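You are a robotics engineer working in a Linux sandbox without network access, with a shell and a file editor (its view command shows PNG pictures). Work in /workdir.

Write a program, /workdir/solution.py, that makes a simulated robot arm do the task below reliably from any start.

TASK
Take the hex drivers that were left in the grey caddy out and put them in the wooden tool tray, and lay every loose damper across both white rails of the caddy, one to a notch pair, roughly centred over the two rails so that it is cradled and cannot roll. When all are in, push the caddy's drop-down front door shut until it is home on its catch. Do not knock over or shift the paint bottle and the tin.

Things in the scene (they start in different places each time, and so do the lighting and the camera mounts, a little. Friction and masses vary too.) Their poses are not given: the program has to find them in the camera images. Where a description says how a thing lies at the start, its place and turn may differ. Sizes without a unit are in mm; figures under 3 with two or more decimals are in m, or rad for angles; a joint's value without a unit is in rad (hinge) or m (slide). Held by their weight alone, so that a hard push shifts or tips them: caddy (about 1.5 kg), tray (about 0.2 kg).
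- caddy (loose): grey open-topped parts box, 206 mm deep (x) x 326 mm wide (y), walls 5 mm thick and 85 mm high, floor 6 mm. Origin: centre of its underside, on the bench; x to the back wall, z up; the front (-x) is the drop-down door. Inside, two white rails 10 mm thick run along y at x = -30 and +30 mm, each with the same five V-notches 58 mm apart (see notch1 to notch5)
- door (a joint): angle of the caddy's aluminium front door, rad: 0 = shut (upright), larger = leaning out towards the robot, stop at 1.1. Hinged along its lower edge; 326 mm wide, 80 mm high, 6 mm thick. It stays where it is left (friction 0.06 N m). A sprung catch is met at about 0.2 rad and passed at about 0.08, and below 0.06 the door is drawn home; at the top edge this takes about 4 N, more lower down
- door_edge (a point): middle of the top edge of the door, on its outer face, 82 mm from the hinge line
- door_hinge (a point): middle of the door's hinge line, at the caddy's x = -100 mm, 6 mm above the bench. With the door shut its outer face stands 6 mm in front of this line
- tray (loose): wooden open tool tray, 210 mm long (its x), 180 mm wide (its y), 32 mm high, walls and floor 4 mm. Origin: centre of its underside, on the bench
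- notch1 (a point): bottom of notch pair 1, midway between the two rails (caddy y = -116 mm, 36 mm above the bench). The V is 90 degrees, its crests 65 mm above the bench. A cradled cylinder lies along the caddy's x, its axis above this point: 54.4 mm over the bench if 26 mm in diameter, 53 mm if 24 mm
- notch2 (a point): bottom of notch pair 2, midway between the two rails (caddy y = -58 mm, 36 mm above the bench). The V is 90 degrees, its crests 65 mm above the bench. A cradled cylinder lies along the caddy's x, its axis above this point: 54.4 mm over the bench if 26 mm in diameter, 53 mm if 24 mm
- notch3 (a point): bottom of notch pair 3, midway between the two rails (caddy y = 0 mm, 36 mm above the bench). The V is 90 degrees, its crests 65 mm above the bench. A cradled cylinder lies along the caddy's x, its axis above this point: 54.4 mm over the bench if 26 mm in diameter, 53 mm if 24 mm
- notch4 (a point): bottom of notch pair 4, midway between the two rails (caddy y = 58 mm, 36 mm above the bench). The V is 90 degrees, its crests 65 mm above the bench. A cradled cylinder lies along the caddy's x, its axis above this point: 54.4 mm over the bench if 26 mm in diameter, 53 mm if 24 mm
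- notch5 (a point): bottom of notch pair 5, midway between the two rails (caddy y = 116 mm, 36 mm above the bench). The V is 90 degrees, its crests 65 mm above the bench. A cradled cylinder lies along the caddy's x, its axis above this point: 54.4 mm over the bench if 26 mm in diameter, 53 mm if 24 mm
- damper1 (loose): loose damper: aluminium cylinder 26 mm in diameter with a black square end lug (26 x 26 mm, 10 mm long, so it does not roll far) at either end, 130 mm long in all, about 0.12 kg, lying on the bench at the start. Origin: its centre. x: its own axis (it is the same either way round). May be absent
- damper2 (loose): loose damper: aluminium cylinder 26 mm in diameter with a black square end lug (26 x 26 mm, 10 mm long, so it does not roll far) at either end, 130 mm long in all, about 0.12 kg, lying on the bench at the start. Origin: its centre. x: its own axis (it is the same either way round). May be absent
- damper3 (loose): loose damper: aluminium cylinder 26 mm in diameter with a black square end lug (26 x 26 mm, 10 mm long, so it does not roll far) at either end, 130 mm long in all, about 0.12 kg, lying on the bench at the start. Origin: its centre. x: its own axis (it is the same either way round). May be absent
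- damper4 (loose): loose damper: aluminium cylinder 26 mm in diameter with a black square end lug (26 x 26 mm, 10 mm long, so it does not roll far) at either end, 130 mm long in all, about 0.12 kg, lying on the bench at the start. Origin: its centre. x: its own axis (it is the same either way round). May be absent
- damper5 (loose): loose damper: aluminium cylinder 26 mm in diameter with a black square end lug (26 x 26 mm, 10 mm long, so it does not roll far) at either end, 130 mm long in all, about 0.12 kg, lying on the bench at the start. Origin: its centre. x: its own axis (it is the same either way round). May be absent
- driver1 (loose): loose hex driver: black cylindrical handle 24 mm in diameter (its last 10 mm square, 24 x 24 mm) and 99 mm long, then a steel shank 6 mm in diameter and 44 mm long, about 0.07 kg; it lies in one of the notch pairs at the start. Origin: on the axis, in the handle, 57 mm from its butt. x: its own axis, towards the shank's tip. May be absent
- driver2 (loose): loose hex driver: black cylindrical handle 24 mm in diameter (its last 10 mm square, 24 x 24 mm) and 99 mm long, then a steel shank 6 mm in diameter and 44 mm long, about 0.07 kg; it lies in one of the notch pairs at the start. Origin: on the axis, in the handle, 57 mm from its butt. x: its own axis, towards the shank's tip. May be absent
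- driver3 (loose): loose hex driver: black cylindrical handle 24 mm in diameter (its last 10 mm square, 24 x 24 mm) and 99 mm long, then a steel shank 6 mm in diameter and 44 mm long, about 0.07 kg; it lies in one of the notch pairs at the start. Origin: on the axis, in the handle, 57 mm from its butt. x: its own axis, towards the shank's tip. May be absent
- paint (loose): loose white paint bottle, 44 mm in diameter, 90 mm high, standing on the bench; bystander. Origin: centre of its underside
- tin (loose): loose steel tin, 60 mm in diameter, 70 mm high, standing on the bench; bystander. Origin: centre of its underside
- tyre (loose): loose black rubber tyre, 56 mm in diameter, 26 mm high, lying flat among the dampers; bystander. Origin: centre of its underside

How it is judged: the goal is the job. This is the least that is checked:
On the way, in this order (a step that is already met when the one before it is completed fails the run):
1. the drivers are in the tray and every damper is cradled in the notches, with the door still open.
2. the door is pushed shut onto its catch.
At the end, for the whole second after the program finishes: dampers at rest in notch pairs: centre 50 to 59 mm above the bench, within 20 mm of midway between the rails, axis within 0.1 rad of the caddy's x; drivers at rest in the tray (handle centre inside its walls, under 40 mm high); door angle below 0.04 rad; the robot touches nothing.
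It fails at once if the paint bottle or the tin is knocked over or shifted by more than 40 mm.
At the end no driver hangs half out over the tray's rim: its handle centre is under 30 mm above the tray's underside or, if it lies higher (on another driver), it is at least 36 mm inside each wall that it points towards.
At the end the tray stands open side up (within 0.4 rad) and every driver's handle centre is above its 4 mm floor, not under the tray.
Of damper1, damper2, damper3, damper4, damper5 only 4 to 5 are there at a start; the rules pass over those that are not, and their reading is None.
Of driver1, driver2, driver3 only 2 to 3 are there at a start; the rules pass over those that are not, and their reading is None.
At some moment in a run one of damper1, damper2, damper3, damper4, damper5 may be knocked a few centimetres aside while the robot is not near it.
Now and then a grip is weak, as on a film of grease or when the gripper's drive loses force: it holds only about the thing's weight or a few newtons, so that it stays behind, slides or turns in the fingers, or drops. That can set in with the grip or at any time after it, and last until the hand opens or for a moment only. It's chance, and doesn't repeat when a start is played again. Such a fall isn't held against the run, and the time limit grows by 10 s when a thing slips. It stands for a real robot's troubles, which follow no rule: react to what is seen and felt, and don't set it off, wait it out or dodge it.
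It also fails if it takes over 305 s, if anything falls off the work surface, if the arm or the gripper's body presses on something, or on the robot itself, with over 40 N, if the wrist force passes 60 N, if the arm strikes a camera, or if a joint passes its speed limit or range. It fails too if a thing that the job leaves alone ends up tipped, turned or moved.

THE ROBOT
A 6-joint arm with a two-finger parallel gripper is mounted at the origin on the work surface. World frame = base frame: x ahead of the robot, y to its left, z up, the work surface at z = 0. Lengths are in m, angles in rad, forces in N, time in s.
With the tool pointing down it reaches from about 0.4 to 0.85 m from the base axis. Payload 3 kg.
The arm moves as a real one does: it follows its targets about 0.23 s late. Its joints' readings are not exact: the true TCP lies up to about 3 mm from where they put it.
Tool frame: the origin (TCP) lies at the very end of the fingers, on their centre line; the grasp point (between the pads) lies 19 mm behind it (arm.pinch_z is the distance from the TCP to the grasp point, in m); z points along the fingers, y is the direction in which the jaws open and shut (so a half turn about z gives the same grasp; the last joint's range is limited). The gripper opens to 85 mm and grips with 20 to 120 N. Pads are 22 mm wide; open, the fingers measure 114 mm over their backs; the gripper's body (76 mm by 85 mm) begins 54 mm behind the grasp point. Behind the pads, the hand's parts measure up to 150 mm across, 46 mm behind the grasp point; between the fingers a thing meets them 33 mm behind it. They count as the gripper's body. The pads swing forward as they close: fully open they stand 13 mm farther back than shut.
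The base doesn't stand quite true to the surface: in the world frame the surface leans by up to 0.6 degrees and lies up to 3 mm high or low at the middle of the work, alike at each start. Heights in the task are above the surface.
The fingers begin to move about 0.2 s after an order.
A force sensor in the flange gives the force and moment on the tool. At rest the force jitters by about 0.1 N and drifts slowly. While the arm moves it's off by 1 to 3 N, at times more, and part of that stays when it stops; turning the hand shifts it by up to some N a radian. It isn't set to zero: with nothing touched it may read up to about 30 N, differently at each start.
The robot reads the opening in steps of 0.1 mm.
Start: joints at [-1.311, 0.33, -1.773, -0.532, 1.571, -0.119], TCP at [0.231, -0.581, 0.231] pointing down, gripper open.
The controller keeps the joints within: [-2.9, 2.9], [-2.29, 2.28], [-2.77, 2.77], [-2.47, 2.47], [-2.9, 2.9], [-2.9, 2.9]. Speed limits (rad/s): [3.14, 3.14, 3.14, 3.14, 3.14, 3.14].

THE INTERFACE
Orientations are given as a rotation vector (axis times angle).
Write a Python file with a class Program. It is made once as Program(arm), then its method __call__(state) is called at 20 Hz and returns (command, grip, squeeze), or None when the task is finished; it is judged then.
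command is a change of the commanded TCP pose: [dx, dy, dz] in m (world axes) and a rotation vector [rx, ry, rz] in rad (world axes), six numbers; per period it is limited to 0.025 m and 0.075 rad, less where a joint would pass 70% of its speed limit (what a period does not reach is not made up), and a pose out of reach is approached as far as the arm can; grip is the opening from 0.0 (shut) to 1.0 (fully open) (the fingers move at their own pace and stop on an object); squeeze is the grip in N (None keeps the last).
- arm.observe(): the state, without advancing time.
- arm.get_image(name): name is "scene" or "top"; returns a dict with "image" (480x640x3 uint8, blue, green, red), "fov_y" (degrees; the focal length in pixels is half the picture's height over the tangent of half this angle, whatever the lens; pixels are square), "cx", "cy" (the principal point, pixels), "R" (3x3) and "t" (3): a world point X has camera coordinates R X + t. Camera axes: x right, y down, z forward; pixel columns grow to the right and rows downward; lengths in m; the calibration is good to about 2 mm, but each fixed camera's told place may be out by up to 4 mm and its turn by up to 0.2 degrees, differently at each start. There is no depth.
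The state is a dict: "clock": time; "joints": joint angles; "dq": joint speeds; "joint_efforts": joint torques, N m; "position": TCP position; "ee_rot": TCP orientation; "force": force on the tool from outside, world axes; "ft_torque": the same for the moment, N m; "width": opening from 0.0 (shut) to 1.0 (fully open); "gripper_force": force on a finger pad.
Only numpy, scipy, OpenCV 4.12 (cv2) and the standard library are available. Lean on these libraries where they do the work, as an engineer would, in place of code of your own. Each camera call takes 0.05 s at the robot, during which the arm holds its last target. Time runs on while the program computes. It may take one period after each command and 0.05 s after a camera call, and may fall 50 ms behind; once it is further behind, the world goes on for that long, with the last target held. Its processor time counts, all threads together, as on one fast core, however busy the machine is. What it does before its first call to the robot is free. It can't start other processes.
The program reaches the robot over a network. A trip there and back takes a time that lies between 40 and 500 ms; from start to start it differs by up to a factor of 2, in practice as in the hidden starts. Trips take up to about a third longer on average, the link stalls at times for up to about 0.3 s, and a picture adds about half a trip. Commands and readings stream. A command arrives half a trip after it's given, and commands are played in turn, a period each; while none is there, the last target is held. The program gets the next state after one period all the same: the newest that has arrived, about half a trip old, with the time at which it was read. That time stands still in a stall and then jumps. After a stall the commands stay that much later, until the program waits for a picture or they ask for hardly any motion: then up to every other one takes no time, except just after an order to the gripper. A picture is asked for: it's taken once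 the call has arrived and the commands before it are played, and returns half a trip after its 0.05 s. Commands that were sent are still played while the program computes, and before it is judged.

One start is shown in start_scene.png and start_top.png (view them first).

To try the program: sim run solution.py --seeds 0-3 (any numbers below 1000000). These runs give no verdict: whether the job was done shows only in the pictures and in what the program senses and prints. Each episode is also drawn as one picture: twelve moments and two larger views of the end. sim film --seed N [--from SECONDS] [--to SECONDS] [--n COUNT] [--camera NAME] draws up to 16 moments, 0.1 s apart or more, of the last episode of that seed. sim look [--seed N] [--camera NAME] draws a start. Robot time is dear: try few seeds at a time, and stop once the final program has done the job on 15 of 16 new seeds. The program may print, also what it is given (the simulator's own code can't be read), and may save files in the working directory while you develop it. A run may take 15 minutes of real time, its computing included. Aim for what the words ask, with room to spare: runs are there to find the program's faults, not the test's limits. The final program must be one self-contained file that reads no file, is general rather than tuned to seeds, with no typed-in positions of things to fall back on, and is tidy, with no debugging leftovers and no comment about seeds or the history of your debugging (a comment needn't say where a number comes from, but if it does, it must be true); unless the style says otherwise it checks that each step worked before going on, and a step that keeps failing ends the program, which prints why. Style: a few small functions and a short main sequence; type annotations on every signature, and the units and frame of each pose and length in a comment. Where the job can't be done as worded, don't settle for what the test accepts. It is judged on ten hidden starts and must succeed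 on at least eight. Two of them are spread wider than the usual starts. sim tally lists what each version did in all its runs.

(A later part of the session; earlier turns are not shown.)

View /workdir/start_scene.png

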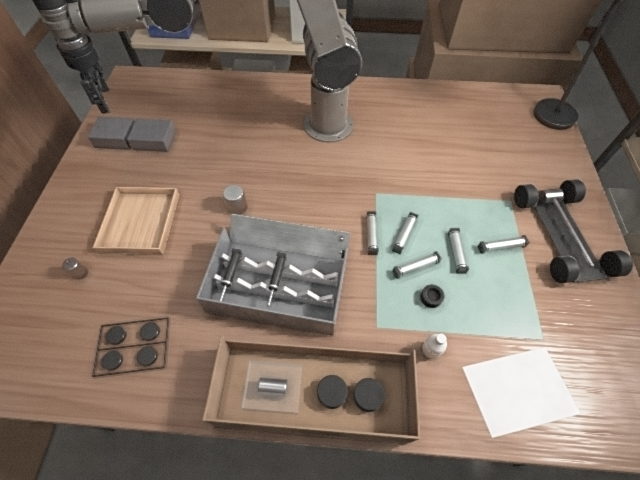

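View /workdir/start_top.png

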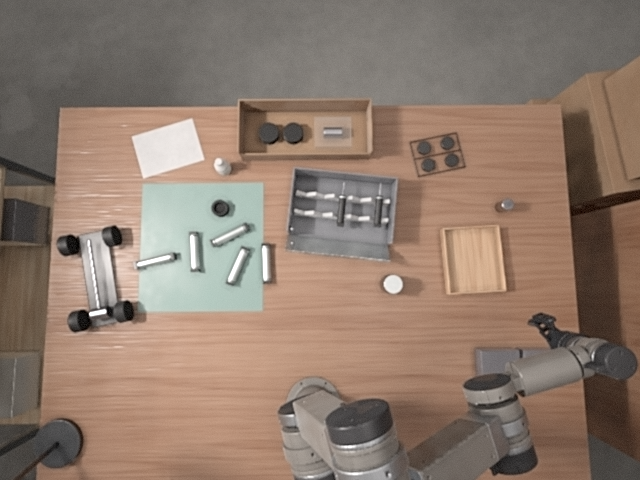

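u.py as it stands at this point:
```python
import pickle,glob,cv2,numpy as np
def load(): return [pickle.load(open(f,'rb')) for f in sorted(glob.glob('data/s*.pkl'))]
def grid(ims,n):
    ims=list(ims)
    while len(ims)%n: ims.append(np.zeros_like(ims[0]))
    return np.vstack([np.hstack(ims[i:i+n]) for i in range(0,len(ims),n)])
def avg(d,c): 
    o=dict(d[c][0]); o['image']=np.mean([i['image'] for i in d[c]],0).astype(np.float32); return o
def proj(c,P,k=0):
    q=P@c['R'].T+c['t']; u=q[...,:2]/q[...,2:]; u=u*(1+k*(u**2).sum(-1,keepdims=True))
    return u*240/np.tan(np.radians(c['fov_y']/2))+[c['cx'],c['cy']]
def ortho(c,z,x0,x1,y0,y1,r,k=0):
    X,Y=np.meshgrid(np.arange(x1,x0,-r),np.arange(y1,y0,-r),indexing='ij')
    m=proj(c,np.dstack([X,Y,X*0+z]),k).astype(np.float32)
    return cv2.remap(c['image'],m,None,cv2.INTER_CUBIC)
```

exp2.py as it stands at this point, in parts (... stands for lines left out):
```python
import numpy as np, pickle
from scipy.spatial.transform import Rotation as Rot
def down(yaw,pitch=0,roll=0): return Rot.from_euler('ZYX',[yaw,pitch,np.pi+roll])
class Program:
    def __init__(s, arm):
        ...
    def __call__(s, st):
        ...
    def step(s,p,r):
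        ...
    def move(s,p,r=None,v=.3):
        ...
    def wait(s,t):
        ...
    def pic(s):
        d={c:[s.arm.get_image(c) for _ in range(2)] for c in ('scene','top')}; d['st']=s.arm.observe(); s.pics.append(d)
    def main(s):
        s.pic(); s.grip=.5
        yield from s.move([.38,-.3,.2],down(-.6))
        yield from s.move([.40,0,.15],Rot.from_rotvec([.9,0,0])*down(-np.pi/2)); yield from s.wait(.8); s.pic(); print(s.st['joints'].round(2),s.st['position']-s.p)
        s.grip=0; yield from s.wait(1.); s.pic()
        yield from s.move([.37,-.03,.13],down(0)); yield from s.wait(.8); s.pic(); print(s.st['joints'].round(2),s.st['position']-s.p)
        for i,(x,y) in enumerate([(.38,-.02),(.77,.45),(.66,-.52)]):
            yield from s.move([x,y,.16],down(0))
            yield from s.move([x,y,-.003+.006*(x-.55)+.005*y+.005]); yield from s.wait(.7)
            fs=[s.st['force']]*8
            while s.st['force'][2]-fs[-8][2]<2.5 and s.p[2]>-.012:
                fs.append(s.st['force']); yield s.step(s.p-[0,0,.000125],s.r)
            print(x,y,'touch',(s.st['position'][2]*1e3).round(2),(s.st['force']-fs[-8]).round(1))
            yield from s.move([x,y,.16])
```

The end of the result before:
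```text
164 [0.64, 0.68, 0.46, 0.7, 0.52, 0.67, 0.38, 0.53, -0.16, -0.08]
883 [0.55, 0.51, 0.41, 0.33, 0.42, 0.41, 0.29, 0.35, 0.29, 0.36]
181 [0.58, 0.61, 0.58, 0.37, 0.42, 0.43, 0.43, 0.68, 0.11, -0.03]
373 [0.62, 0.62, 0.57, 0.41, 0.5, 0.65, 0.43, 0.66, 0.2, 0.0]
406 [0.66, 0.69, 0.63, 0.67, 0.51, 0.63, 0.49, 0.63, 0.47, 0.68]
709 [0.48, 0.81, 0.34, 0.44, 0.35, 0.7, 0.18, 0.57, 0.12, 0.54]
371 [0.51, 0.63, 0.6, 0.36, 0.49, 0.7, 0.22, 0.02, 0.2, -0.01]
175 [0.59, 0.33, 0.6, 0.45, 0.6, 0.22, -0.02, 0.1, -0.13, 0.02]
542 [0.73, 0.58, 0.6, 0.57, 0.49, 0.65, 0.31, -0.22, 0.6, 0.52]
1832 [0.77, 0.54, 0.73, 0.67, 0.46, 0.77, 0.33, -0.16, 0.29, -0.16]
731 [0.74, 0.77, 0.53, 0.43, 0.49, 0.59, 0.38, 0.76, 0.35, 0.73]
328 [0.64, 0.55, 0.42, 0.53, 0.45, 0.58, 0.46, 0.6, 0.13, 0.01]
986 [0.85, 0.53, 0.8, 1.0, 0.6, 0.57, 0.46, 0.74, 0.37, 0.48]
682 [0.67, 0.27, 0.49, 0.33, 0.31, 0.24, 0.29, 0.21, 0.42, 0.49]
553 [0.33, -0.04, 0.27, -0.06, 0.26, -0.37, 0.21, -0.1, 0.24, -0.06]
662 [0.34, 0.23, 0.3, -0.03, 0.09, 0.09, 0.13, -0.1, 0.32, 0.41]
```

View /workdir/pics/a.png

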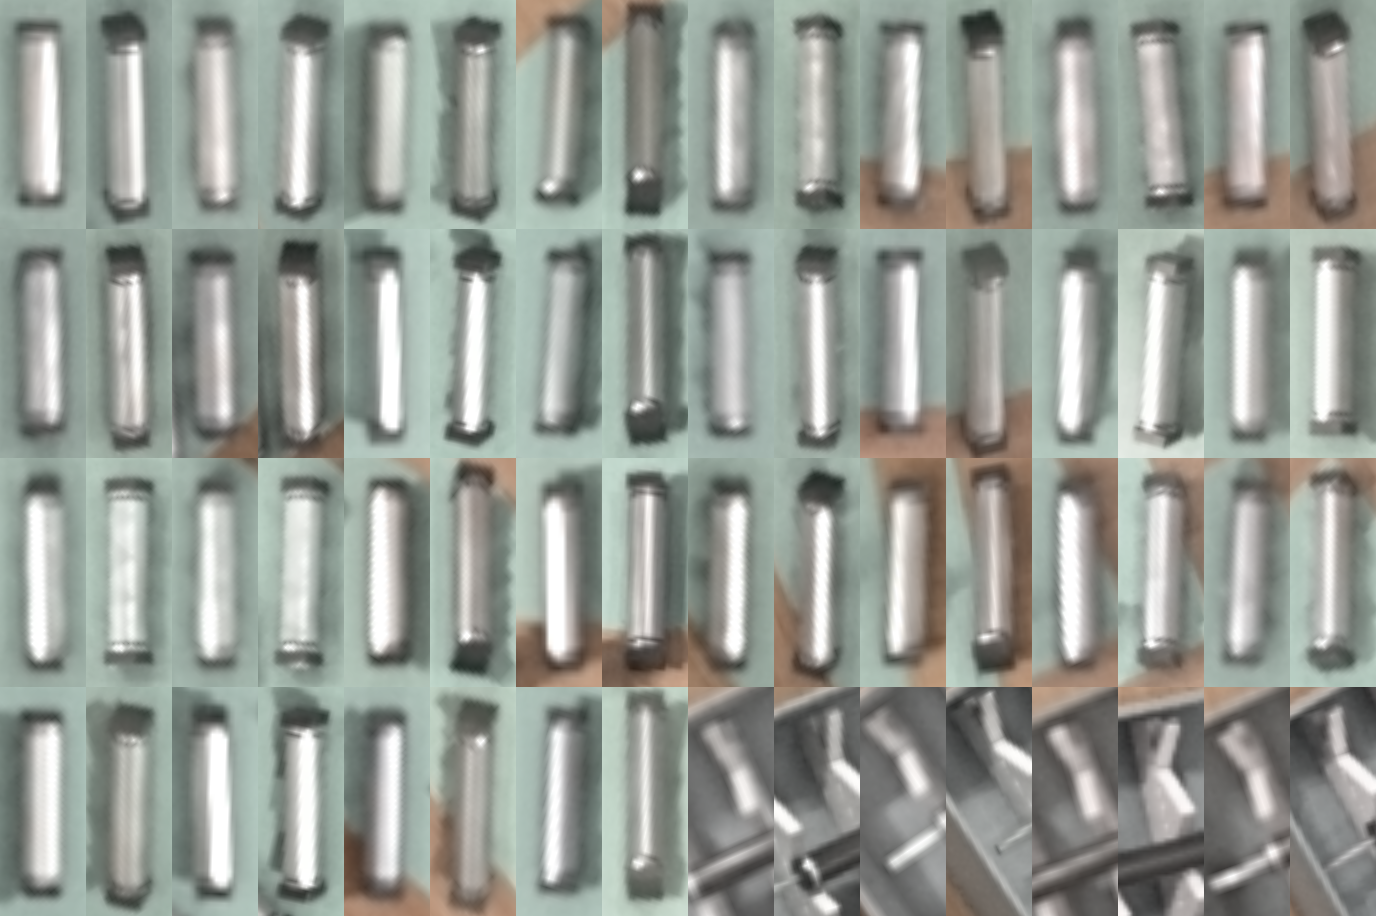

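```bash
cd /workdir; cat > p1.py <<'E'
"""Clear the hex drivers out of the caddy, cradle the dampers in it and shut its door.

Lengths are in m, angles in rad, forces in N and times in s. Positions are in the bench
frame unless a comment says otherwise: world x and y, and z measured from the bench top.
"""
from __future__ import annotations

from dataclasses import dataclass
from typing import Any, Callable, Generator

import cv2
import numpy as np
from scipy import ndimage
from scipy.spatial.transform import Rotation

Array = np.ndarray
UP = np.array([0.0, 0.0, 1.0])

# World z of the bench top = BENCH_Z + BENCH_SLOPE . (x, y, z), from touching it with this arm.
BENCH_Z, BENCH_SLOPE = -0.0065, np.array([0.0065, 0.0045, 0.0])

# Caddy frame (m): origin under its centre, x to the back wall.
NOTCH_Y = 0.058 * np.arange(-2, 3)
RAIL_X, CREST_Z, CRADLE_Z = 0.030, 0.065, 0.0544
CADDY_HALF, CADDY_Z = np.array([0.103, 0.163]), 0.085
HINGE_X, HINGE_Z, DOOR_LENGTH, DOOR_PROUD = -0.100, 0.006, 0.082, 0.006

# Half length, half width and height (m). The carton's are measured in the pictures.
TRAY_SIZE = np.array([0.105, 0.090, 0.032])
CARTON_SIZE = np.array([0.088, 0.21, 0.100])
TRAY_WALL = 0.004  # thickness of its walls and floor (m)

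# Region searched in the pictures (m): all that the arm can reach ahead of it.
SEARCH_X, SEARCH_Y = (0.20, 1.00), (-0.70, 0.66)


class Failure(Exception):
    """The job cannot be carried on; the message says why."""


# ---------------------------------------------------------------------------- geometry

def unit(v: Array) -> Array:
    return v / np.linalg.norm(v, axis=-1, keepdims=True)


def grid(*values: Any) -> Array:
    """All combinations of the values, one to a row."""
    return np.stack(np.meshgrid(*values, indexing="ij"), -1).reshape(-1, len(values))


def to_world(points: Array) -> Array:
    """Bench frame to world frame (m)."""
    return points + UP * (points @ BENCH_SLOPE + BENCH_Z)[..., None]


def to_bench(points: Array) -> Array:
    """World frame to bench frame (m)."""
    return points - UP * (points @ BENCH_SLOPE + BENCH_Z)[..., None]


def from_local(pose: Array, points: Any) -> Array:
    """Points (m) in the frame of a thing standing at pose (x, y, yaw) to the bench frame."""
    x, y, z = np.moveaxis(np.asarray(points, float), -1, 0)
    c, s = np.cos(pose[..., 2]), np.sin(pose[..., 2])
    parts = pose[..., 0] + c * x - s * y, pose[..., 1] + s * x + c * y, z
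    return np.stack(np.broadcast_arrays(*parts), -1)


def to_local(pose: Array, points: Array) -> Array:
    """The inverse of from_local."""
    x, y = points[..., 0] - pose[..., 0], points[..., 1] - pose[..., 1]
    c, s = np.cos(pose[..., 2]), np.sin(pose[..., 2])
    return np.stack(np.broadcast_arrays(c * x + s * y, c * y - s * x, points[..., 2]), -1)


def rod_axes(poses: Array) -> Array:
    """Unit axes of rods at poses (x, y, z, yaw, climb angle)."""
    yaw, rise = poses[..., 3], poses[..., 4]
    return np.stack([np.cos(yaw) * np.cos(rise), np.sin(yaw) * np.cos(rise), np.sin(rise)], -1)


def door_edge(angle: Any) -> Array:
    """Middle of the outer top edge of the door at this angle (m, caddy frame)."""
    c, s = np.cos(angle), np.sin(angle)
    return np.stack([HINGE_X - DOOR_LENGTH * s - DOOR_PROUD * c, 0 * c,
                     HINGE_Z + DOOR_LENGTH * c - DOOR_PROUD * s], -1)


def climb(score: Callable[[Array], Array], start: Array, step: Any) -> tuple[Array, float]:
    """Pattern search for a maximum of a score that rates many parameter rows at once."""
    moves = grid(*[[0, -1, 1] if s else [0] for s in step])
    moves = moves[np.abs(moves).sum(1) <= 2] * step
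    best, scale = start, 1.0
    for _ in range(40):
        values = score(best + scale * moves)
        k = values.argmax()
        best = best + scale * moves[k]
        scale /= 1 if k else 2
        if scale < 0.1:
            break
    return best, float(values[k])


# ------------------------------------------------------------------------------ vision

class View:
    """One camera's picture as feature layers that can be read at bench-frame points."""

    def __init__(self, shots: list[dict[str, Any]], shift: Array) -> None:
        """Average the shots; shift (pixels) corrects the told calibration."""
        told = shots[0]
        self.R, self.t = told["R"], told["t"]
        self.focal = len(told["image"]) / 2 / np.tan(np.radians(told["fov_y"]) / 2)
        self.centre = np.array([told["cx"], told["cy"]]) + shift
        self.eye = to_bench(-self.R.T @ self.t)
        image = np.mean([shot["image"] for shot in shots], axis=0, dtype=np.float32)
        b, g, r = cv2.split(cv2.GaussianBlur(image, (0, 0), 0.6))
        level = (b + g + r) / 3 + 15
        self.light = np.log(level)
        self.red = r - b
        self.tint = np.maximum((r - b) / 0.4, (g - r) / 0.2)  # strong on wood and on the mat
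        self.colour = np.clip(self.tint / level, 0, 1)  # 0 for grey things, near 1 for wood

    def pixels(self, points: Array) -> Array:
        q = to_world(points) @ self.R.T + self.t
        return q[..., :2] / q[..., 2:] * self.focal + self.centre

    def read(self, layer: Array, points: Array) -> Array:
        uv = self.pixels(points)
        return ndimage.map_coordinates(layer, [uv[..., 1], uv[..., 0]], order=1, mode="nearest")


def plan_points(z: float, cell: float) -> Array:
    """The search region at height z as a map of points, rows along x, cell (m) apart."""
    xs, ys = np.arange(*SEARCH_X, cell), np.arange(*SEARCH_Y, cell)
    return grid(xs, ys, [z]).reshape(len(xs), len(ys), 3)


def rectangle(half: Array, z: float, count: int = 16) -> Array:
    """Points (m, own frame) along the +x, +y, -x and -y sides of a rectangle, less its corners."""
    t, one = np.linspace(-0.88, 0.88, count), np.ones(count)
    sides = np.array([[one, t, one], [t, one, one], [-one, t, one], [t, -one, one]])
    return sides.transpose(0, 2, 1) * [half[0], half[1], z]


def caddy_score(views: list[View], poses: Array, gap: float) -> Array:
    """How well poses (x, y, yaw, door angle) fit the grey outline, read gap (m) to either side."""
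    frames, total = poses[:, None, None], 0.0
    outward = np.array([[1, 0, 0], [0, 1, 0], [-1, 0, 0], [0, -1, 0]])[:, None]
    for view in views:
        outline = np.tile(rectangle(CADDY_HALF, CADDY_Z), (len(poses), 1, 1, 1))
        facing = ((to_local(frames, view.eye) - outline) * outward).sum(-1) > 0
        outline[facing, 2] = 0  # a wall seen from outside meets the wood at its foot
        outline[:, 2, :, ::2] = door_edge(poses[:, 3])[:, None, ::2]
        outer, inner = (view.read(view.tint, from_local(frames, outline + s * gap * outward))
                        for s in (1, -1))
        sides = np.sqrt(np.maximum(outer - inner, 0) + 10).mean(2)
        sides[:, 0] *= ~facing[:, 0, 0]  # from outside the back wall mirrors the wood
        total = total + sides.sum(1)
    return total


def rail_score(views: list[View], poses: Array) -> Array:
    """How much brighter the rails' zigzag tops are than the floor beside them, as seen from above."""
    top = views[0]
    points = grid([-RAIL_X, RAIL_X], np.linspace(-0.14, 0.14, 41), [0.0])
    points[:, 2] = CREST_Z - 0.029 + np.abs(points[:, 1:2] - NOTCH_Y).min(1)
    on, before, behind = (top.read(top.light, from_local(poses[:, None], points + [dx, 0, 0]))
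                          for dx in (0, -0.009, 0.009))
    return (on - (before + behind) / 2).mean(1)


def find_caddy(views: list[View], guess: Array | None) -> Array:
    """The caddy's (x, y, yaw, door angle), searched for everywhere if there is no guess."""
    if guess is None:
        top = views[0]
        poses = grid(np.arange(0.4, 0.9, 0.02), np.arange(-0.5, 0.5, 0.02), np.arange(-0.7, 0.8, 0.14))
        inner, outer = (top.read(top.colour, from_local(poses[:, None, None], rectangle(CADDY_HALF + d, 0.06, 6)))
                        for d in (-0.025, 0.025))
        guess = np.append(poses[(outer - 2 * inner).mean((1, 2)).argmax()], 0.7)
        guess, _ = climb(lambda p: caddy_score(views, p, 0.014), guess, [0.008, 0.008, 0.04, 0.1])
    trials = np.c_[np.tile(guess[:3], (24, 1)), np.linspace(0, 1.1, 24)]
    guess = trials[caddy_score(views, trials, 0.004).argmax()]
    pose, _ = climb(lambda p: caddy_score(views, p, 0.004) + 10 * rail_score(views, p), guess,
                    [0.002, 0.002, 0.01, 0.04])
    if rail_score(views, pose[None])[0] < 0.1:
        raise Failure("the caddy cannot be made out in the pictures")
    return pose


def rim_score(views: list[View], poses: Array, size: Array) -> Array:
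    """How clearly all four sides of a wood-coloured open box's rim show at poses (x, y, yaw)."""
    rims = [from_local(poses[:, None, None], rectangle(size + d, size[2]))
            for d in (-0.002, -0.007, 0.003)]
    sides = 0.0
    for view in views:
        on, inner, outer = (view.read(view.light, rim) for rim in rims)
        step = np.abs((on - inner).mean(2)) + np.abs((on - outer).mean(2))
        sides = sides + step * view.read(view.colour, rims[1]).mean(2)
    return np.exp(np.log(sides + 0.01).mean(1))


def find_box(views: list[View], size: Array, guess: Array | None = None) -> tuple[Array, float]:
    """Pose (x, y, yaw) and rim score of the best open box of this size, near the guess if any."""
    starts = [guess]
    if guess is None:
        cell = 0.004
        points = plan_points(size[2], cell)
        edges = [ndimage.gaussian_gradient_magnitude(v.read(v.light, points), 0.8).clip(0, 0.04)
                 * v.read(v.colour, points) for v in views]
        edge, half = np.minimum(*edges), int(np.hypot(*size[:2]) / cell) + 1
        starts = []
        for yaw in np.arange(-np.pi / 2, np.pi / 2, 0.06):
            marks = from_local(np.array([0, 0, yaw]), rectangle(size - 0.002, 0, 60)) / cell + half
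            kernel = np.zeros((2 * half + 1,) * 2, np.float32)
            kernel[tuple(marks[..., :2].round().astype(int).T)] = 1
            match = cv2.filter2D(edge, -1, kernel / kernel.sum(), borderType=cv2.BORDER_CONSTANT)
            starts.append([*points.reshape(-1, 3)[match.argmax(), :2], yaw])
        starts = np.array(starts)
        starts = starts[np.argsort(-rim_score(views, starts, size))[:8]]
    fits = [climb(lambda p: rim_score(views, p, size), start, [0.003, 0.003, 0.02]) for start in starts]
    return max(fits, key=lambda fit: fit[1])


def rod_patch(view: View, poses: Array, along: Any, across: Any, radius: float) -> Array:
    """Points on the visible skin of rods, or beside them; along and across are in mm."""
    centre, axis = poses[:, :3], rod_axes(poses)
    along, across = np.asarray(along)[:, None] / 1000, np.asarray(across)[:, None] / 1000
    side = unit(np.cross(axis, view.eye - centre))
    bulge = np.sqrt(np.maximum(radius**2 - across**2, 0))
    ring = side[:, None] * across + np.cross(side, axis)[:, None] * bulge
    return (centre[:, None] + axis[:, None] * along)[:, :, None] + ring[:, None]


def both(a: Array, b: Array, cap: float) -> Array:
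    """Blend of two cues that must each be present, levelling off at cap."""
    return cap * np.tanh((np.minimum(a, b) + (a + b) / 2) / 2 / cap)


def damper_score(view: View, poses: Array) -> Array:
    """Rates poses for a grey body, even along its length, with dim flanks and two dark lugs."""
    skin = rod_patch(view, poses, np.linspace(-45, 45, 7), [-13.5, -7, 0, 7, 13.5], 0.013)
    body = view.read(view.light, skin)
    lugs = view.read(view.light, rod_patch(view, poses, [-61, 61], [-8, 0, 8], 0.013)).mean(2)
    core, flanks = body[..., 1:4].mean((1, 2)), body.mean(1)
    return (both(core - lugs[:, 0], core - lugs[:, 1], 0.7)
            + 1.5 * both(core - flanks[:, 0], core - flanks[:, 4], 0.4)
            - 3 * body[..., 1:4].std(1).mean(1) - view.read(view.colour, skin[:, ::2, 2]).mean(1))


def driver_score(view: View, poses: Array) -> Array:
    """Rates poses for a black, even handle in lighter surroundings, with a shank at its +x end."""
    body = view.read(view.light, rod_patch(view, poses, np.linspace(-64, 14, 7), [-16, -8, 0, 8, 16], 0.012))
    ends = view.read(view.light, rod_patch(view, poses, [-78, -67, 17, 29], [-6, 0, 6], 0.012)).mean(2)
    shank = view.read(view.light, rod_patch(view, poses, [42, 52, 62], [-7, 0, 7], 0.003)).mean(1)
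    core, flanks = body[..., 1:4].mean((1, 2)), body.mean(1)
    return (both(flanks[:, 0] - core, flanks[:, 4] - core, 0.7)
            + both(ends[:, 0] - ends[:, 1], ends[:, 3] - ends[:, 2], 0.5)
            + 0.2 * np.tanh(4 * np.abs(shank[:, 1] - (shank[:, 0] + shank[:, 2]) / 2))
            - 2 * body[..., 1:4].std(1).mean(1) - np.maximum(core - np.log(100), 0))


@dataclass(frozen=True)
class Kind:
    """A kind of rod. Lengths (m) run along its axis from the middle of its overall length."""
    name: str
    radius: float
    half_length: float
    balance: float  # where to grip it
    dark_spot: float  # a place that always looks dark
    score: Callable[[View, Array], Array]
    least_score: float


DAMPER = Kind("damper", 0.013, 0.065, 0.0, -0.060, damper_score, 0.2)
DRIVER = Kind("driver", 0.012, 0.0715, -0.017, -0.062, driver_score, 0.2)


@dataclass(eq=False)
class Rod:
    """A damper or a driver; pose is (x, y, z, yaw, climb angle) of its middle."""
    kind: Kind
    pose: Array
    score: float

    def at(self, along: Any) -> Array:
        """Points on the axis, along (m) from the middle."""
        return self.pose[:3] + np.multiply.outer(along, rod_axes(self.pose))


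def rod_score(views: list[View], kind: Kind, poses: Array) -> Array:
    return np.mean([kind.score(view, poses) for view in views], axis=0)


def fit_rod(views: list[View], kind: Kind, guess: Array) -> Rod:
    """Refine a rod seen from above: its height along that line of sight, then the whole pose."""
    heights, rises = grid(np.arange(0.012, 0.10, 0.005), np.arange(-2, 3) * 0.17).T
    trials = np.tile(guess, (len(heights), 1))
    sight = guess[:3] - views[0].eye
    trials[:, :3] += np.outer((heights - guess[2]) / sight[2], sight)
    trials[:, 4] = rises

    def score(poses: Array) -> Array:
        sunk = kind.radius - 0.003 - poses[:, 2] + 0.04 * np.abs(poses[:, 4])
        return rod_score(views, kind, poses) - 0.3 * np.abs(poses[:, 4]) - 50 * np.maximum(sunk, 0)

    pose, value = climb(score, trials[score(trials).argmax()], [0.002, 0.002, 0.003, 0.03, 0.05])
    return Rod(kind, pose, value)


def find_rods(views: list[View], kind: Kind, limit: int = 12) -> list[Rod]:
    """Candidate rods, best first, tried in every direction from each dark spot of the top view."""
    top, points = views[0], plan_points(0.03, 0.003)
    light = top.read(top.light, points)
    dark = (ndimage.grey_closing(light, 13) - light > 0.25) & (light == ndimage.minimum_filter(light, 3))
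    spots = points[dark & (np.hypot(points[..., 0], points[..., 1]) > 0.33)]
    index, yaw = grid(np.arange(len(spots)), np.arange(0, 2 * np.pi, 0.1)).T
    poses = np.c_[spots[index.astype(int)], yaw, 0 * yaw]
    poses[:, :3] -= kind.dark_spot * rod_axes(poses)
    values, rods = kind.score(top, poses), []
    for _ in range(limit):
        guess = poses[values.argmax()]
        values[np.linalg.norm(poses[:, :2] - guess[:2], axis=1) < 0.016] = -np.inf
        guess, _ = climb(lambda p: kind.score(top, p), guess, [0.003, 0.003, 0, 0.05, 0])
        rods.append(fit_rod(views, kind, guess))
    distinct: list[Rod] = []
    for rod in sorted(rods, key=lambda r: -r.score):
        if all(np.linalg.norm(rod.pose[:3] - other.pose[:3]) > 0.02 for other in distinct):
            distinct.append(rod)
    return distinct
E
cat > t3.py <<'E'
from p1 import *
import u,time
np.set_printoptions(precision=3,suppress=True,linewidth=200)
D=u.load();o=[]
def draw(V,c,t,k,rods,sc=2):
  for v,im in V:
    im=cv2.resize(im,None,fx=sc,fy=sc,interpolation=cv2.INTER_CUBIC)
    def pl(P,col): cv2.polylines(im,[((v.pixels(P)+.5)*sc*8-4).astype(np.int32)],False,col,1,cv2.LINE_AA,3)
    for p,s in ((c,np.r_[CADDY_HALF,.085]),(t,TRAY_SIZE),(k,CARTON_SIZE)):
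        for side in from_local(p,rectangle(s,s[2])): pl(side,(255,0,0))
    pl(from_local(c,door_edge(c[3])+np.array([[0,-.16,0],[0,.16,0]])),(0,255,255))
    for r in rods: pl(r.at(np.array([-1,1])*r.kind.half_length),(0,0,255) if r.kind is DAMPER else (0,255,0))
    yield im
if __name__=='__main__':
 for d in D:
    t0=time.process_time()
    V=[View(d[c],0) for c in ('top','scene')]
    c=find_caddy(V,None); t1=time.process_time(); t,ts=find_box(V,TRAY_SIZE); k,ks=find_box(V,CARTON_SIZE); t2=time.process_time()
    A=find_rods(V,DAMPER);B=find_rods(V,DRIVER);t3=time.process_time()
    print(c,rail_score(V,c[None]),t,round(ts,2),k,round(ks,2),np.diff([t0,t1,t2,t3]))
    print('   dam',np.array([r.score for r in A[:7]]),np.array([r.pose[2] for r in A[:5]]),'\n   dri',np.array([r.score for r in B[:5]]),*[(to_local(c,r.pose[:3])*1e3).round(1) for r in B[:3]])
    o.append(list(draw(zip(V,[d[c][0]['image'] for c in ('top','scene')]),c,t,k,[r for r in A+B if r.score>.2],1))[0][90:340,90:560])
 cv2.imwrite('pics/a.png',u.grid(o,4))
E
OMP_NUM_THREADS=1 python3 t3.py
```

View /workdir/pics/a.png

```text
[ 0.643 -0.158 -0.117  0.68 ] [0.202] [ 0.463 -0.476  0.049] 0.58 [ 0.863  0.018 -0.003] 0.59 [0.105 0.486 0.539]
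   dam [0.849 0.792 0.746 0.687 0.178 0.177 0.158] [0.028 0.025 0.03  0.032 0.012] 
   dri [0.335 0.26  0.189 0.187 0.184] [-38.    1.3  60.5] [-416.4  679.6   46.6] [214.  269.1  23.5]
[ 0.631 -0.078  0.109  0.685] [0.315] [ 0.862  0.135 -1.568] 0.68 [0.854 0.019 0.004] 0.79 [0.09  0.496 0.59 ]
   dam [0.562 0.512 0.402 0.354 0.321 0.277 0.203] [0.012 0.012 0.026 0.054 0.011] 
   dri [0.563 0.534 0.453 0.453 0.435] [ 9.5 53.8 36.3] [126.1 -92.2  47.4] [277.1 282.2  18.3]
[ 0.63  -0.084  0.021  0.765] [0.233] [ 0.38  -0.42  -0.066] 0.46 [0.858 0.018 0.002] 0.44 [0.09  0.488 0.552]
   dam [ 0.737  0.685  0.657  0.587  0.131  0.088 -0.017] [0.013 0.013 0.012 0.017 0.093] 
   dri [0.395 0.277 0.239 0.233 0.209] [ -39.  -118.9   40. ] [-299.6  729.1   19.6] [159.7  -2.9   9.4]
[ 0.615 -0.037 -0.102  0.803] [0.188] [ 0.411 -0.316 -0.066] 0.47 [ 0.858  0.017 -0.006] 0.32 [0.087 0.488 0.474]
   dam [0.665 0.648 0.607 0.581 0.132 0.088 0.048] [0.016 0.019 0.019 0.017 0.087] 
   dri [0.613 0.48  0.316 0.276 0.271] [15.8  0.9 52.8] [-33.7   0.1  48.9] [164.4  69.8   9. ]
[ 0.578 -0.107 -0.097  0.549] [0.225] [ 0.548 -0.439 -0.086] 0.56 [ 0.866  0.021 -0.001] 0.58 [0.088 0.494 0.531]
   dam [0.84  0.829 0.795 0.653 0.626 0.215 0.083] [0.023 0.019 0.022 0.022 0.025] 
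   dri [0.432 0.216 0.198 0.192 0.182] [18.1 56.4 36.3] [-297.   732.7   30.9] [-259.1  751.1   36.6]
[ 0.628 -0.16  -0.055  0.443] [0.271] [0.861 0.132 1.574] 0.65 [ 0.862  0.018 -0.001] 0.83 [0.09 0.52 0.66]
   dam [0.824 0.747 0.575 0.462 0.448 0.311 0.191] [0.018 0.013 0.011 0.013 0.013] 
   dri [0.474 0.446 0.41  0.385 0.37 ] [-288.7  814.7   21.6] [131.  138.9  36.6] [131.5  96.2  31.2]
[ 0.614 -0.036 -0.066  0.763] [0.246] [ 0.563 -0.337  0.062] 0.63 [ 0.859  0.018 -0.003] 0.39 [0.088 0.539 0.539]
   dam [0.83  0.76  0.654 0.321 0.172 0.073 0.002] [0.013 0.012 0.013 0.021 0.09 ] 
   dri [0.252 0.233 0.232 0.218 0.186] [71.  86.2 77. ] [ 211.9 -316.6   27. ] [ 239.1 -408.4   16.6]
[ 0.649 -0.169 -0.025  0.738] [0.217] [ 0.55  -0.465 -0.036] 0.68 [0.868 0.019 0.002] 0.67 [0.097 0.546 0.561]
   dam [0.695 0.646 0.596 0.394 0.303 0.23  0.166] [0.01  0.011 0.011 0.01  0.067] 
   dri [0.506 0.477 0.418 0.293 0.222] [122.4  55.7  50.5] [120.8  20.5  51.3] [122.   97.8  53.6]
[ 0.637 -0.022  0.075  0.443] [0.194] [ 0.863 -0.079  1.574] 0.56 [0.872 0.016 0.004] 0.43 [0.092 0.507 0.554]
   dam [0.83  0.771 0.77  0.77  0.139 0.138 0.124] [0.01  0.012 0.01  0.01  0.081] 
   dri [0.504 0.49  0.313 0.3   0.266] [19.   1.4 47.8] [10.3 59.4 48.5] [128.2 -46.4  45.1]
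[ 0.626 -0.005  0.061  0.45 ] [0.284] [ 0.473 -0.352  0.082] 0.75 [ 0.865  0.021 -0.001] 0.82 [0.088 0.523 0.591]
   dam [0.789 0.675 0.655 0.499 0.491 0.307 0.166] [0.025 0.026 0.026 0.021 0.022] 
   dri [0.417 0.297 0.276 0.262 0.245] [-196.4  680.4   31.9] [  5.8 135.5  59.8] [90.7 89.5 21. ]
[ 0.595 -0.072 -0.111  0.849] [0.278] [ 0.377 -0.465 -0.068] 0.68 [ 0.852  0.017 -0.001] 0.7 [0.094 0.513 0.579]
   dam [0.904 0.657 0.626 0.623 0.607 0.197 0.192] [0.016 0.011 0.01  0.012 0.01 ] 
   dri [0.363 0.326 0.104 0.103 0.092] [94.9 88.8 19.2] [ 98.7 139.1  15. ] [172.1 122.2  19.6]
[ 0.607 -0.094 -0.085  0.587] [0.243] [ 0.494 -0.379  0.059] 0.48 [ 0.862  0.02  -0.006] 0.39 [0.087 0.545 0.537]
   dam [0.804 0.727 0.719 0.663 0.61  0.161 0.146] [0.011 0.015 0.01  0.01  0.011] 
   dri [0.283 0.195 0.163 0.161 0.145] [-351.9  703.2   28.5] [93.1 86.9  9. ] [ 243.7 -330.4   21.2]
[ 0.582 -0.109 -0.079  0.843] [0.374] [ 0.417 -0.447 -0.078] 0.72 [ 0.863  0.018 -0.001] 0.77 [0.081 0.523 0.611]
   dam [0.951 0.702 0.679 0.649 0.529 0.338 0.239] [0.016 0.01  0.011 0.01  0.013] 
   dri [0.668 0.562 0.412 0.365 0.335] [18.9 58.3 48.5] [-256.6  765.6   17. ] [320.7 351.   77. ]
[ 0.628 -0.15   0.088  0.632] [0.277] [ 0.444 -0.537  0.049] 0.75 [0.855 0.021 0.002] 0.81 [0.083 0.503 0.566]
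   dam [0.766 0.579 0.578 0.543 0.478 0.315 0.205] [0.01  0.011 0.012 0.01  0.01 ] 
   dri [0.447 0.351 0.35  0.34  0.13 ] [-174.   836.9   28.2] [263.9 352.6  56.6] [-128.6  841.6   27.2]
[ 0.638 -0.044 -0.062  0.825] [0.193] [ 0.457 -0.437 -0.098] 0.65 [ 0.861  0.018 -0.001] 0.78 [0.081 0.49  0.583]
   dam [0.849 0.786 0.58  0.543 0.503 0.214 0.188] [0.021 0.018 0.016 0.019 0.016] 
   dri [0.45  0.318 0.251 0.231 0.223] [-298.3  694.2   23.9] [-266.9  706.3   18.1] [115.8  54.1  98.9]
[ 0.624 -0.12  -0.106  0.617] [0.238] [ 0.861  0.133 -1.563] 0.51 [ 0.856  0.017 -0.001] 0.7 [0.078 0.489 0.564]
   dam [0.574 0.517 0.467 0.379 0.371 0.274 0.178] [0.01 0.01 0.01 0.01 0.01] 
   dri [0.5   0.315 0.227 0.21  0.181] [-326.4  766.3   17.8] [307.1  41.9  33.9] [100.2 138.3  22.4]
```

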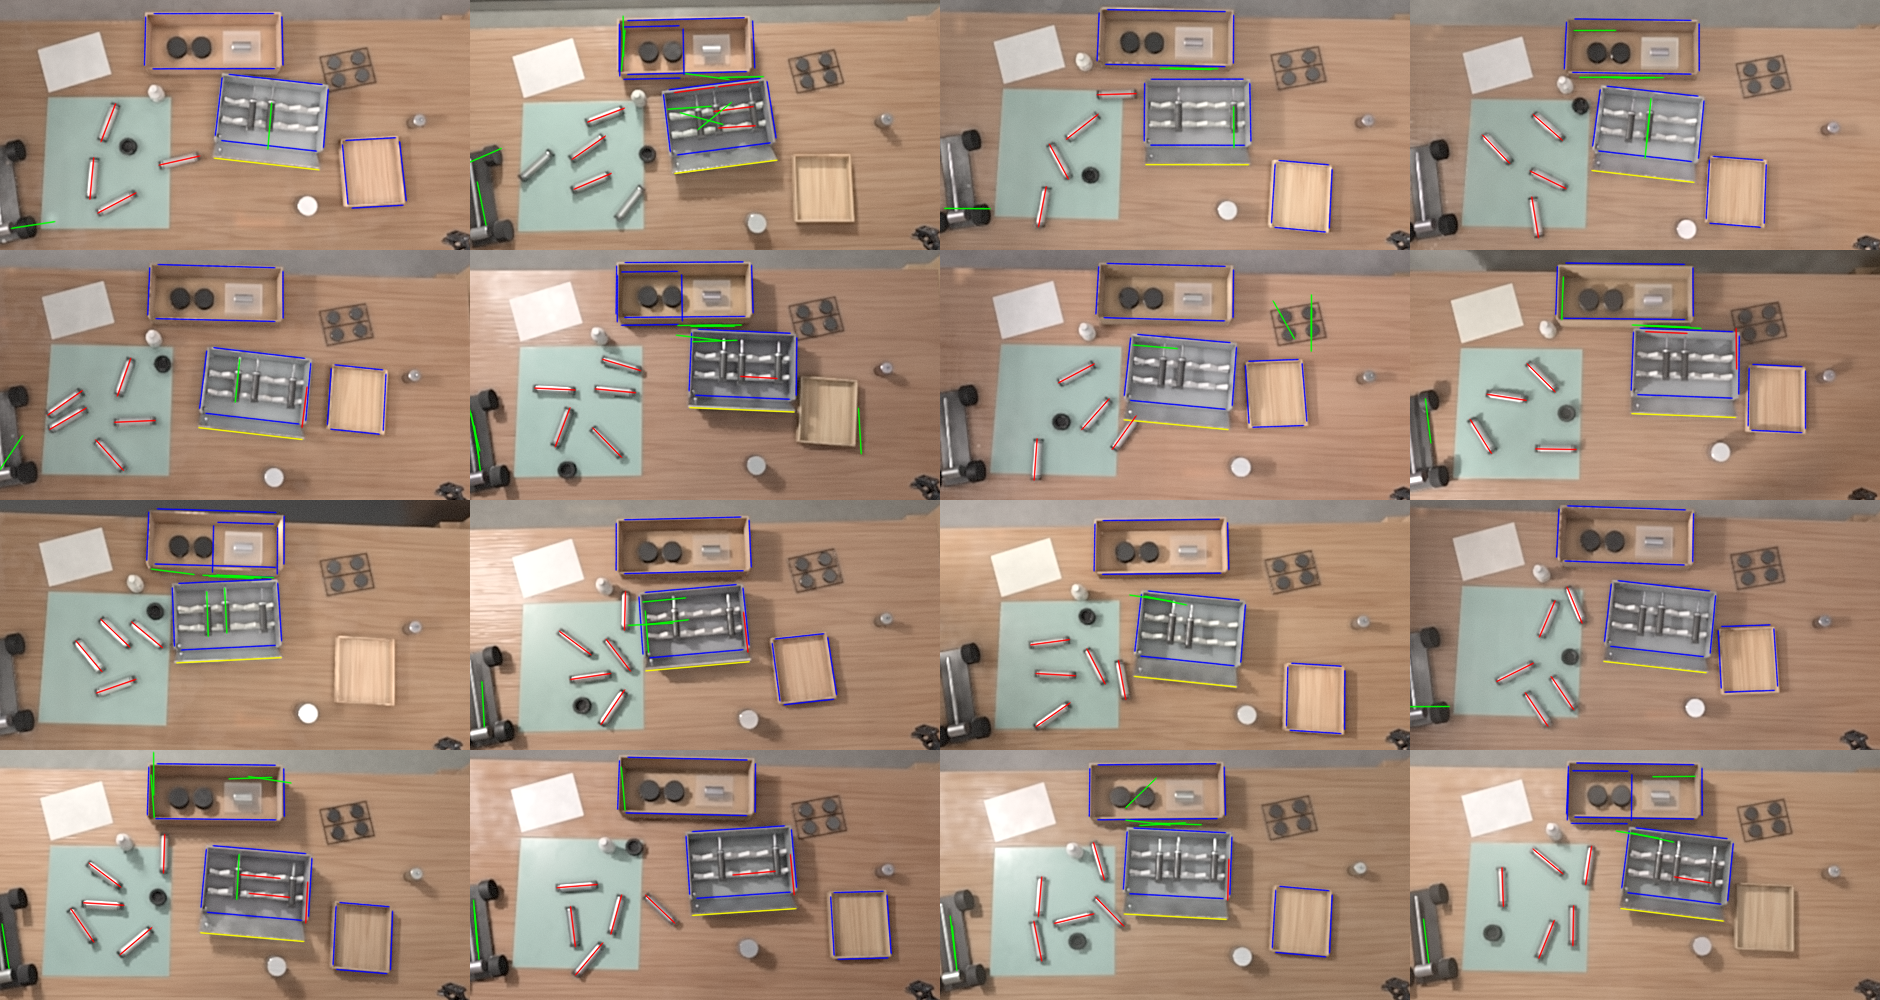

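```bash
cd /workdir; python3 - <<'E'
s=open('exp2.py').read()
s=s[:s.index("    def main")].replace("e2_","e3_")
s+='''    def main(s):
        s.pic(); s.grip=.5
        yield from s.move([.38,-.3,.2],down(-.6))
        yield from s.move([.38,0,.15],Rot.from_rotvec([.9,0,0])*down(-np.pi/2)); yield from s.wait(.8); s.pic()
        yield from s.move([.38,-.02,.14],down(0)); yield from s.wait(.8); s.pic()
        if __import__('os').path.exists('/workdir/mirror'):
            yield from s.move([.38,0,.15],Rot.from_rotvec([-.9,0,0])*down(np.pi/2)); yield from s.wait(.8); s.pic()
'''
open('exp3.py','w').write(s)
E
touch mirror; sim run exp3.py --seeds 0-3 | grep -v drawn; rm mirror;  sim run exp3.py --seeds 4-15 | grep -c ran
cat > p2.py <<'E'
from p1 import *
from scipy import optimize
def retreat(opening):
    return 0.0572 - np.sqrt(0.0575**2 - (opening / 2 - 0.0055)**2)
def hand_shift(view, empty, position, rotation, opening, dbg=None):
    scale, half = 4, 24
    corner = view.pixels(position).round() - half
    model = np.zeros((2 * half * scale,) * 2, np.uint8)
    for side in (-1, 1):
        box = grid([-0.011, 0.011], side * (opening / 2 + np.array([0, TH])), -retreat(opening) - np.array([BACK, 0.06]))
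        uv = (view.pixels(position + rotation.apply(box)) - corner + 0.5) * scale - 0.5
        cv2.fillConvexPoly(model, cv2.convexHull((uv * 16).astype(np.int32)), 255, shift=4)
    model = ndimage.gaussian_filter(model / 255, SG * scale)
    uv = grid(np.arange(2 * half), np.arange(2 * half))
    tips = view.pixels(position + rotation.apply(grid([0], [-opening / 2 - .006, opening / 2 + .006], [-0.005]))) - corner
    uv = uv[np.linalg.norm(uv[:, None] - tips, axis=2).min(1) < 10]
    col, row = (uv + corner).astype(int).T
    wood, lost = empty.red[row, col], empty.red[row, col] - view.red[row, col]
    def score(shifts):
        at = (uv - shifts[:, None] + 0.5) * scale - 0.5
        hidden = wood * ndimage.map_coordinates(model, [at[..., 1], at[..., 0]], order=1)
        return unit(hidden - hidden.mean(1, keepdims=True)) @ unit(lost - lost.mean())
    trials = grid(np.arange(-5., 6), np.arange(-5., 6))
    return climb(score, trials[score(trials).argmax()], [0.5, 0.5])
TH,BACK,SG=.012,0,1.3
E
cat > t4.py <<'E'
import p2,u,glob,pickle
from p2 import *
np.set_printoptions(precision=2,suppress=True,linewidth=200)
for f in sorted(glob.glob('data/e3*'),key=lambda f:int(f[8:-4])):
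    L,P=pickle.load(open(f,'rb'))
    for c in ('top','scene'):
        E=View(P[0][c],0); print(c,end=' ')
        for d in P[1:]:
            st=d['st']; s,v=hand_shift(View(d[c],0),E,to_bench(st['position']),Rotation.from_rotvec(st['ee_rot']),st['width']*.085)
            print(s,round(v,2),end='  ')
    print()
E
python3 t4.py
```

```text
seed 0: ran (15.76 s)
  peaks (forces smoothed over 0.04 s; joint_speed as a share of its limit): {'wrist_N': 0.83, 'joint_speed': 0.2}
seed 1: ran (15.35 s)
  peaks (forces smoothed over 0.04 s; joint_speed as a share of its limit): {'wrist_N': 0.9, 'joint_speed': 0.2}
seed 2: ran (15.72 s)
  peaks (forces smoothed over 0.04 s; joint_speed as a share of its limit): {'wrist_N': 0.87, 'joint_speed': 0.2}
seed 3: ran (15.35 s)
  peaks (forces smoothed over 0.04 s; joint_speed as a share of its limit): {'wrist_N': 0.9, 'joint_speed': 0.2}
4 run
12
top [ 0.44 -1.56] 0.96  [-1.19 -0.81] 0.26  [-3.94 -1.25] 0.96  scene [-0.25 -2.81] 0.97  [ 1.12 -4.25] 0.96  [ 1.88 -2.75] 0.98  
top [0.06 0.56] 0.9  [-2.25  3.94] 0.35  [-5.06  0.94] 0.96  scene [-0.44  0.69] 0.97  [ 0.94 -1.81] 0.92  [2.06 0.44] 0.97  
top [ 1.06 -1.94] 0.95  [ 1.75 -0.81] 0.28  [-3.25 -1.62] 0.95  scene [ 0.56 -0.06] 0.98  [ 1.94 -1.81] 0.93  [3.06 0.06] 0.97  
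top [ 1.94 -0.44] 0.96  [1.   0.75] 0.28  [-2.69 -0.25] 0.95  scene [-0.81 -0.19] 0.97  [ 0.75 -2.5 ] 0.92  [ 1.75 -0.06] 0.98  
top [1.19 0.56] 0.96  [-1.25  0.75] 0.27  scene [-0.25 -1.56] 0.98  [ 0.94 -3.25] 0.96  
top [2.19 0.44] 0.96  [-0.75  2.94] 0.33  scene [-0.5  -0.31] 0.97  [ 0.75 -2.25] 0.92  
top [ 1.75 -0.12] 0.94  [1.   0.69] 0.28  scene [-1.31 -0.56] 0.98  [ 0.5  -2.75] 0.93  
top [1.69 0.25] 0.97  [0.   0.75] 0.29  scene [-0.06 -1.38] 0.98  [ 1.31 -3.5 ] 0.95  
top [ 1.19 -0.31] 0.97  [2.  1.5] 0.29  scene [-0.56  1.06] 0.98  [ 0.31 -0.81] 0.9  
top [ 0.94 -2.19] 0.94  [-0.56 -1.75] 0.29  scene [ 0.44 -0.88] 0.97  [ 1.88 -2.75] 0.96  
top [ 1.25 -0.31] 0.96  [0.06 1.31] 0.31  scene [0.5  0.25] 0.97  [ 1.81 -1.5 ] 0.94  
top [1.69 1.06] 0.94  [-0.44  1.75] 0.29  scene [-1.31 -1.19] 0.98  [ 0.19 -2.94] 0.96  
top [ 1.   -0.56] 0.95  [-0.25  4.25] 0.28  scene [-0.56  1.06] 0.97  [ 0.94 -1.19] 0.9  
top [ 1.25 -1.  ] 0.95  [-0.69  0.5 ] 0.3  scene [-0.31 -0.75] 0.98  [ 1.   -2.94] 0.95  
top [0.56 0.5 ] 0.92  [-1.25  2.25] 0.3  scene [ 0.44 -0.5 ] 0.97  [ 1.81 -2.81] 0.94  
top [ 1.   -0.06] 0.94  [-0.25  0.5 ] 0.3  scene [-0.56 -0.19] 0.97  [ 1.06 -2.75] 0.92
```

```bash
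cd /workdir; cat > t4.py <<'E'
import p2,u,glob,pickle
from p2 import *
np.set_printoptions(precision=2,suppress=True,linewidth=200)
F=[pickle.load(open(f,'rb'))[1] for f in sorted(glob.glob('data/e3*'),key=lambda f:int(f[8:-4]))]
src=open('p2.py').read()
for W in (10,7):
 exec(src.replace('< 10',f'< {W}'),p2.__dict__)
 for p2.TH,p2.BACK,p2.SG in [(.012,0,1.3),(.012,.005,1.3),(.012,.005,2),(.012,0,2),(.010,.004,1.6),(.010,.007,1.6)]:
  R=[];Q=[]
  for P in F[:4]:
    r=[]
    for c in ('top','scene'):
        E=View(P[0][c],0);S=[]
        for d in P[1:]:
            st=d['st']; s,v=p2.hand_shift(View(d[c],0),E,to_bench(st['position']),Rotation.from_rotvec(st['ee_rot']),st['width']*.085);S.append(s)
        Q.append(v)
        r+=list(S[0]-S[2])
    r+=list(S[1]-(S[0]+S[2])/2);R.append(r)
  print(W,p2.TH,p2.BACK,p2.SG,np.mean(R,0),np.std(R,0),np.mean(Q).round(3))
o=[]
for P in F[:4]:
  for d in P[1::2]:
   for c in ('top','scene'):
    v=View(d[c],0);uv=v.pixels(to_bench(d['st']['position']))
    for im in (u.avg(d,c)['image'],np.dstack([v.red*3]*3)):
        im=cv2.resize(cv2.getRectSubPix(im,(40,40),tuple(uv)),None,fx=6,fy=6,interpolation=cv2.INTER_CUBIC); cv2.circle(im,(120,120),2,(0,0,255),-1);o.append(im.clip(0,255).astype('uint8'))
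cv2.imwrite('pics/a.png',u.grid(o,8))
E
python3 t4.py
```

View /workdir/pics/a.png

```text
10 0.012 0 1.3 [ 4.61 -0.3  -2.42 -0.02  0.21 -2.01] [0.32 0.07 0.17 0.16 0.09 0.39] 0.965
10 0.012 0.005 1.3 [ 1.8  -0.33  0.61  0.28  0.2  -1.56] [0.43 0.05 0.15 0.05 0.06 0.4 ] 0.965
10 0.012 0.005 2 [ 1.77 -0.31  0.84  0.33  0.16 -1.7 ] [0.49 0.06 0.14 0.09 0.15 0.39] 0.981
10 0.012 0 2 [ 4.66 -0.3  -2.22  0.03  0.16 -2.12] [0.45 0.07 0.21 0.17 0.12 0.36] 0.98
10 0.01 0.004 1.6 [ 2.2  -0.31  0.36  0.2   0.21 -1.68] [0.49 0.04 0.14 0.1  0.07 0.37] 0.965
10 0.01 0.007 1.6 [ 0.53 -0.31  2.19  0.42  0.17 -1.41] [0.44 0.04 0.17 0.05 0.1  0.38] 0.966
7 0.012 0 1.3 [ 4.39 -0.3  -2.61 -0.14  0.21 -1.96] [0.37 0.09 0.32 0.2  0.14 0.35] 0.967
7 0.012 0.005 1.3 [ 1.56 -0.31  0.44  0.17  0.22 -1.49] [0.42 0.   0.29 0.12 0.11 0.39] 0.967
7 0.012 0.005 2 [ 1.28 -0.33  0.86  0.28  0.12 -1.44] [0.41 0.05 0.16 0.09 0.18 0.35] 0.982
7 0.012 0 2 [ 4.12 -0.31 -2.19 -0.02  0.12 -1.9 ] [0.4  0.09 0.23 0.16 0.19 0.31] 0.982
7 0.01 0.004 1.6 [ 2.05 -0.3   0.31  0.17  0.22 -1.7 ] [0.46 0.05 0.16 0.09 0.11 0.34] 0.971
7 0.01 0.007 1.6 [ 0.41 -0.33  2.11  0.31  0.23 -1.41] [0.37 0.05 0.19 0.08 0.08 0.31] 0.972
```

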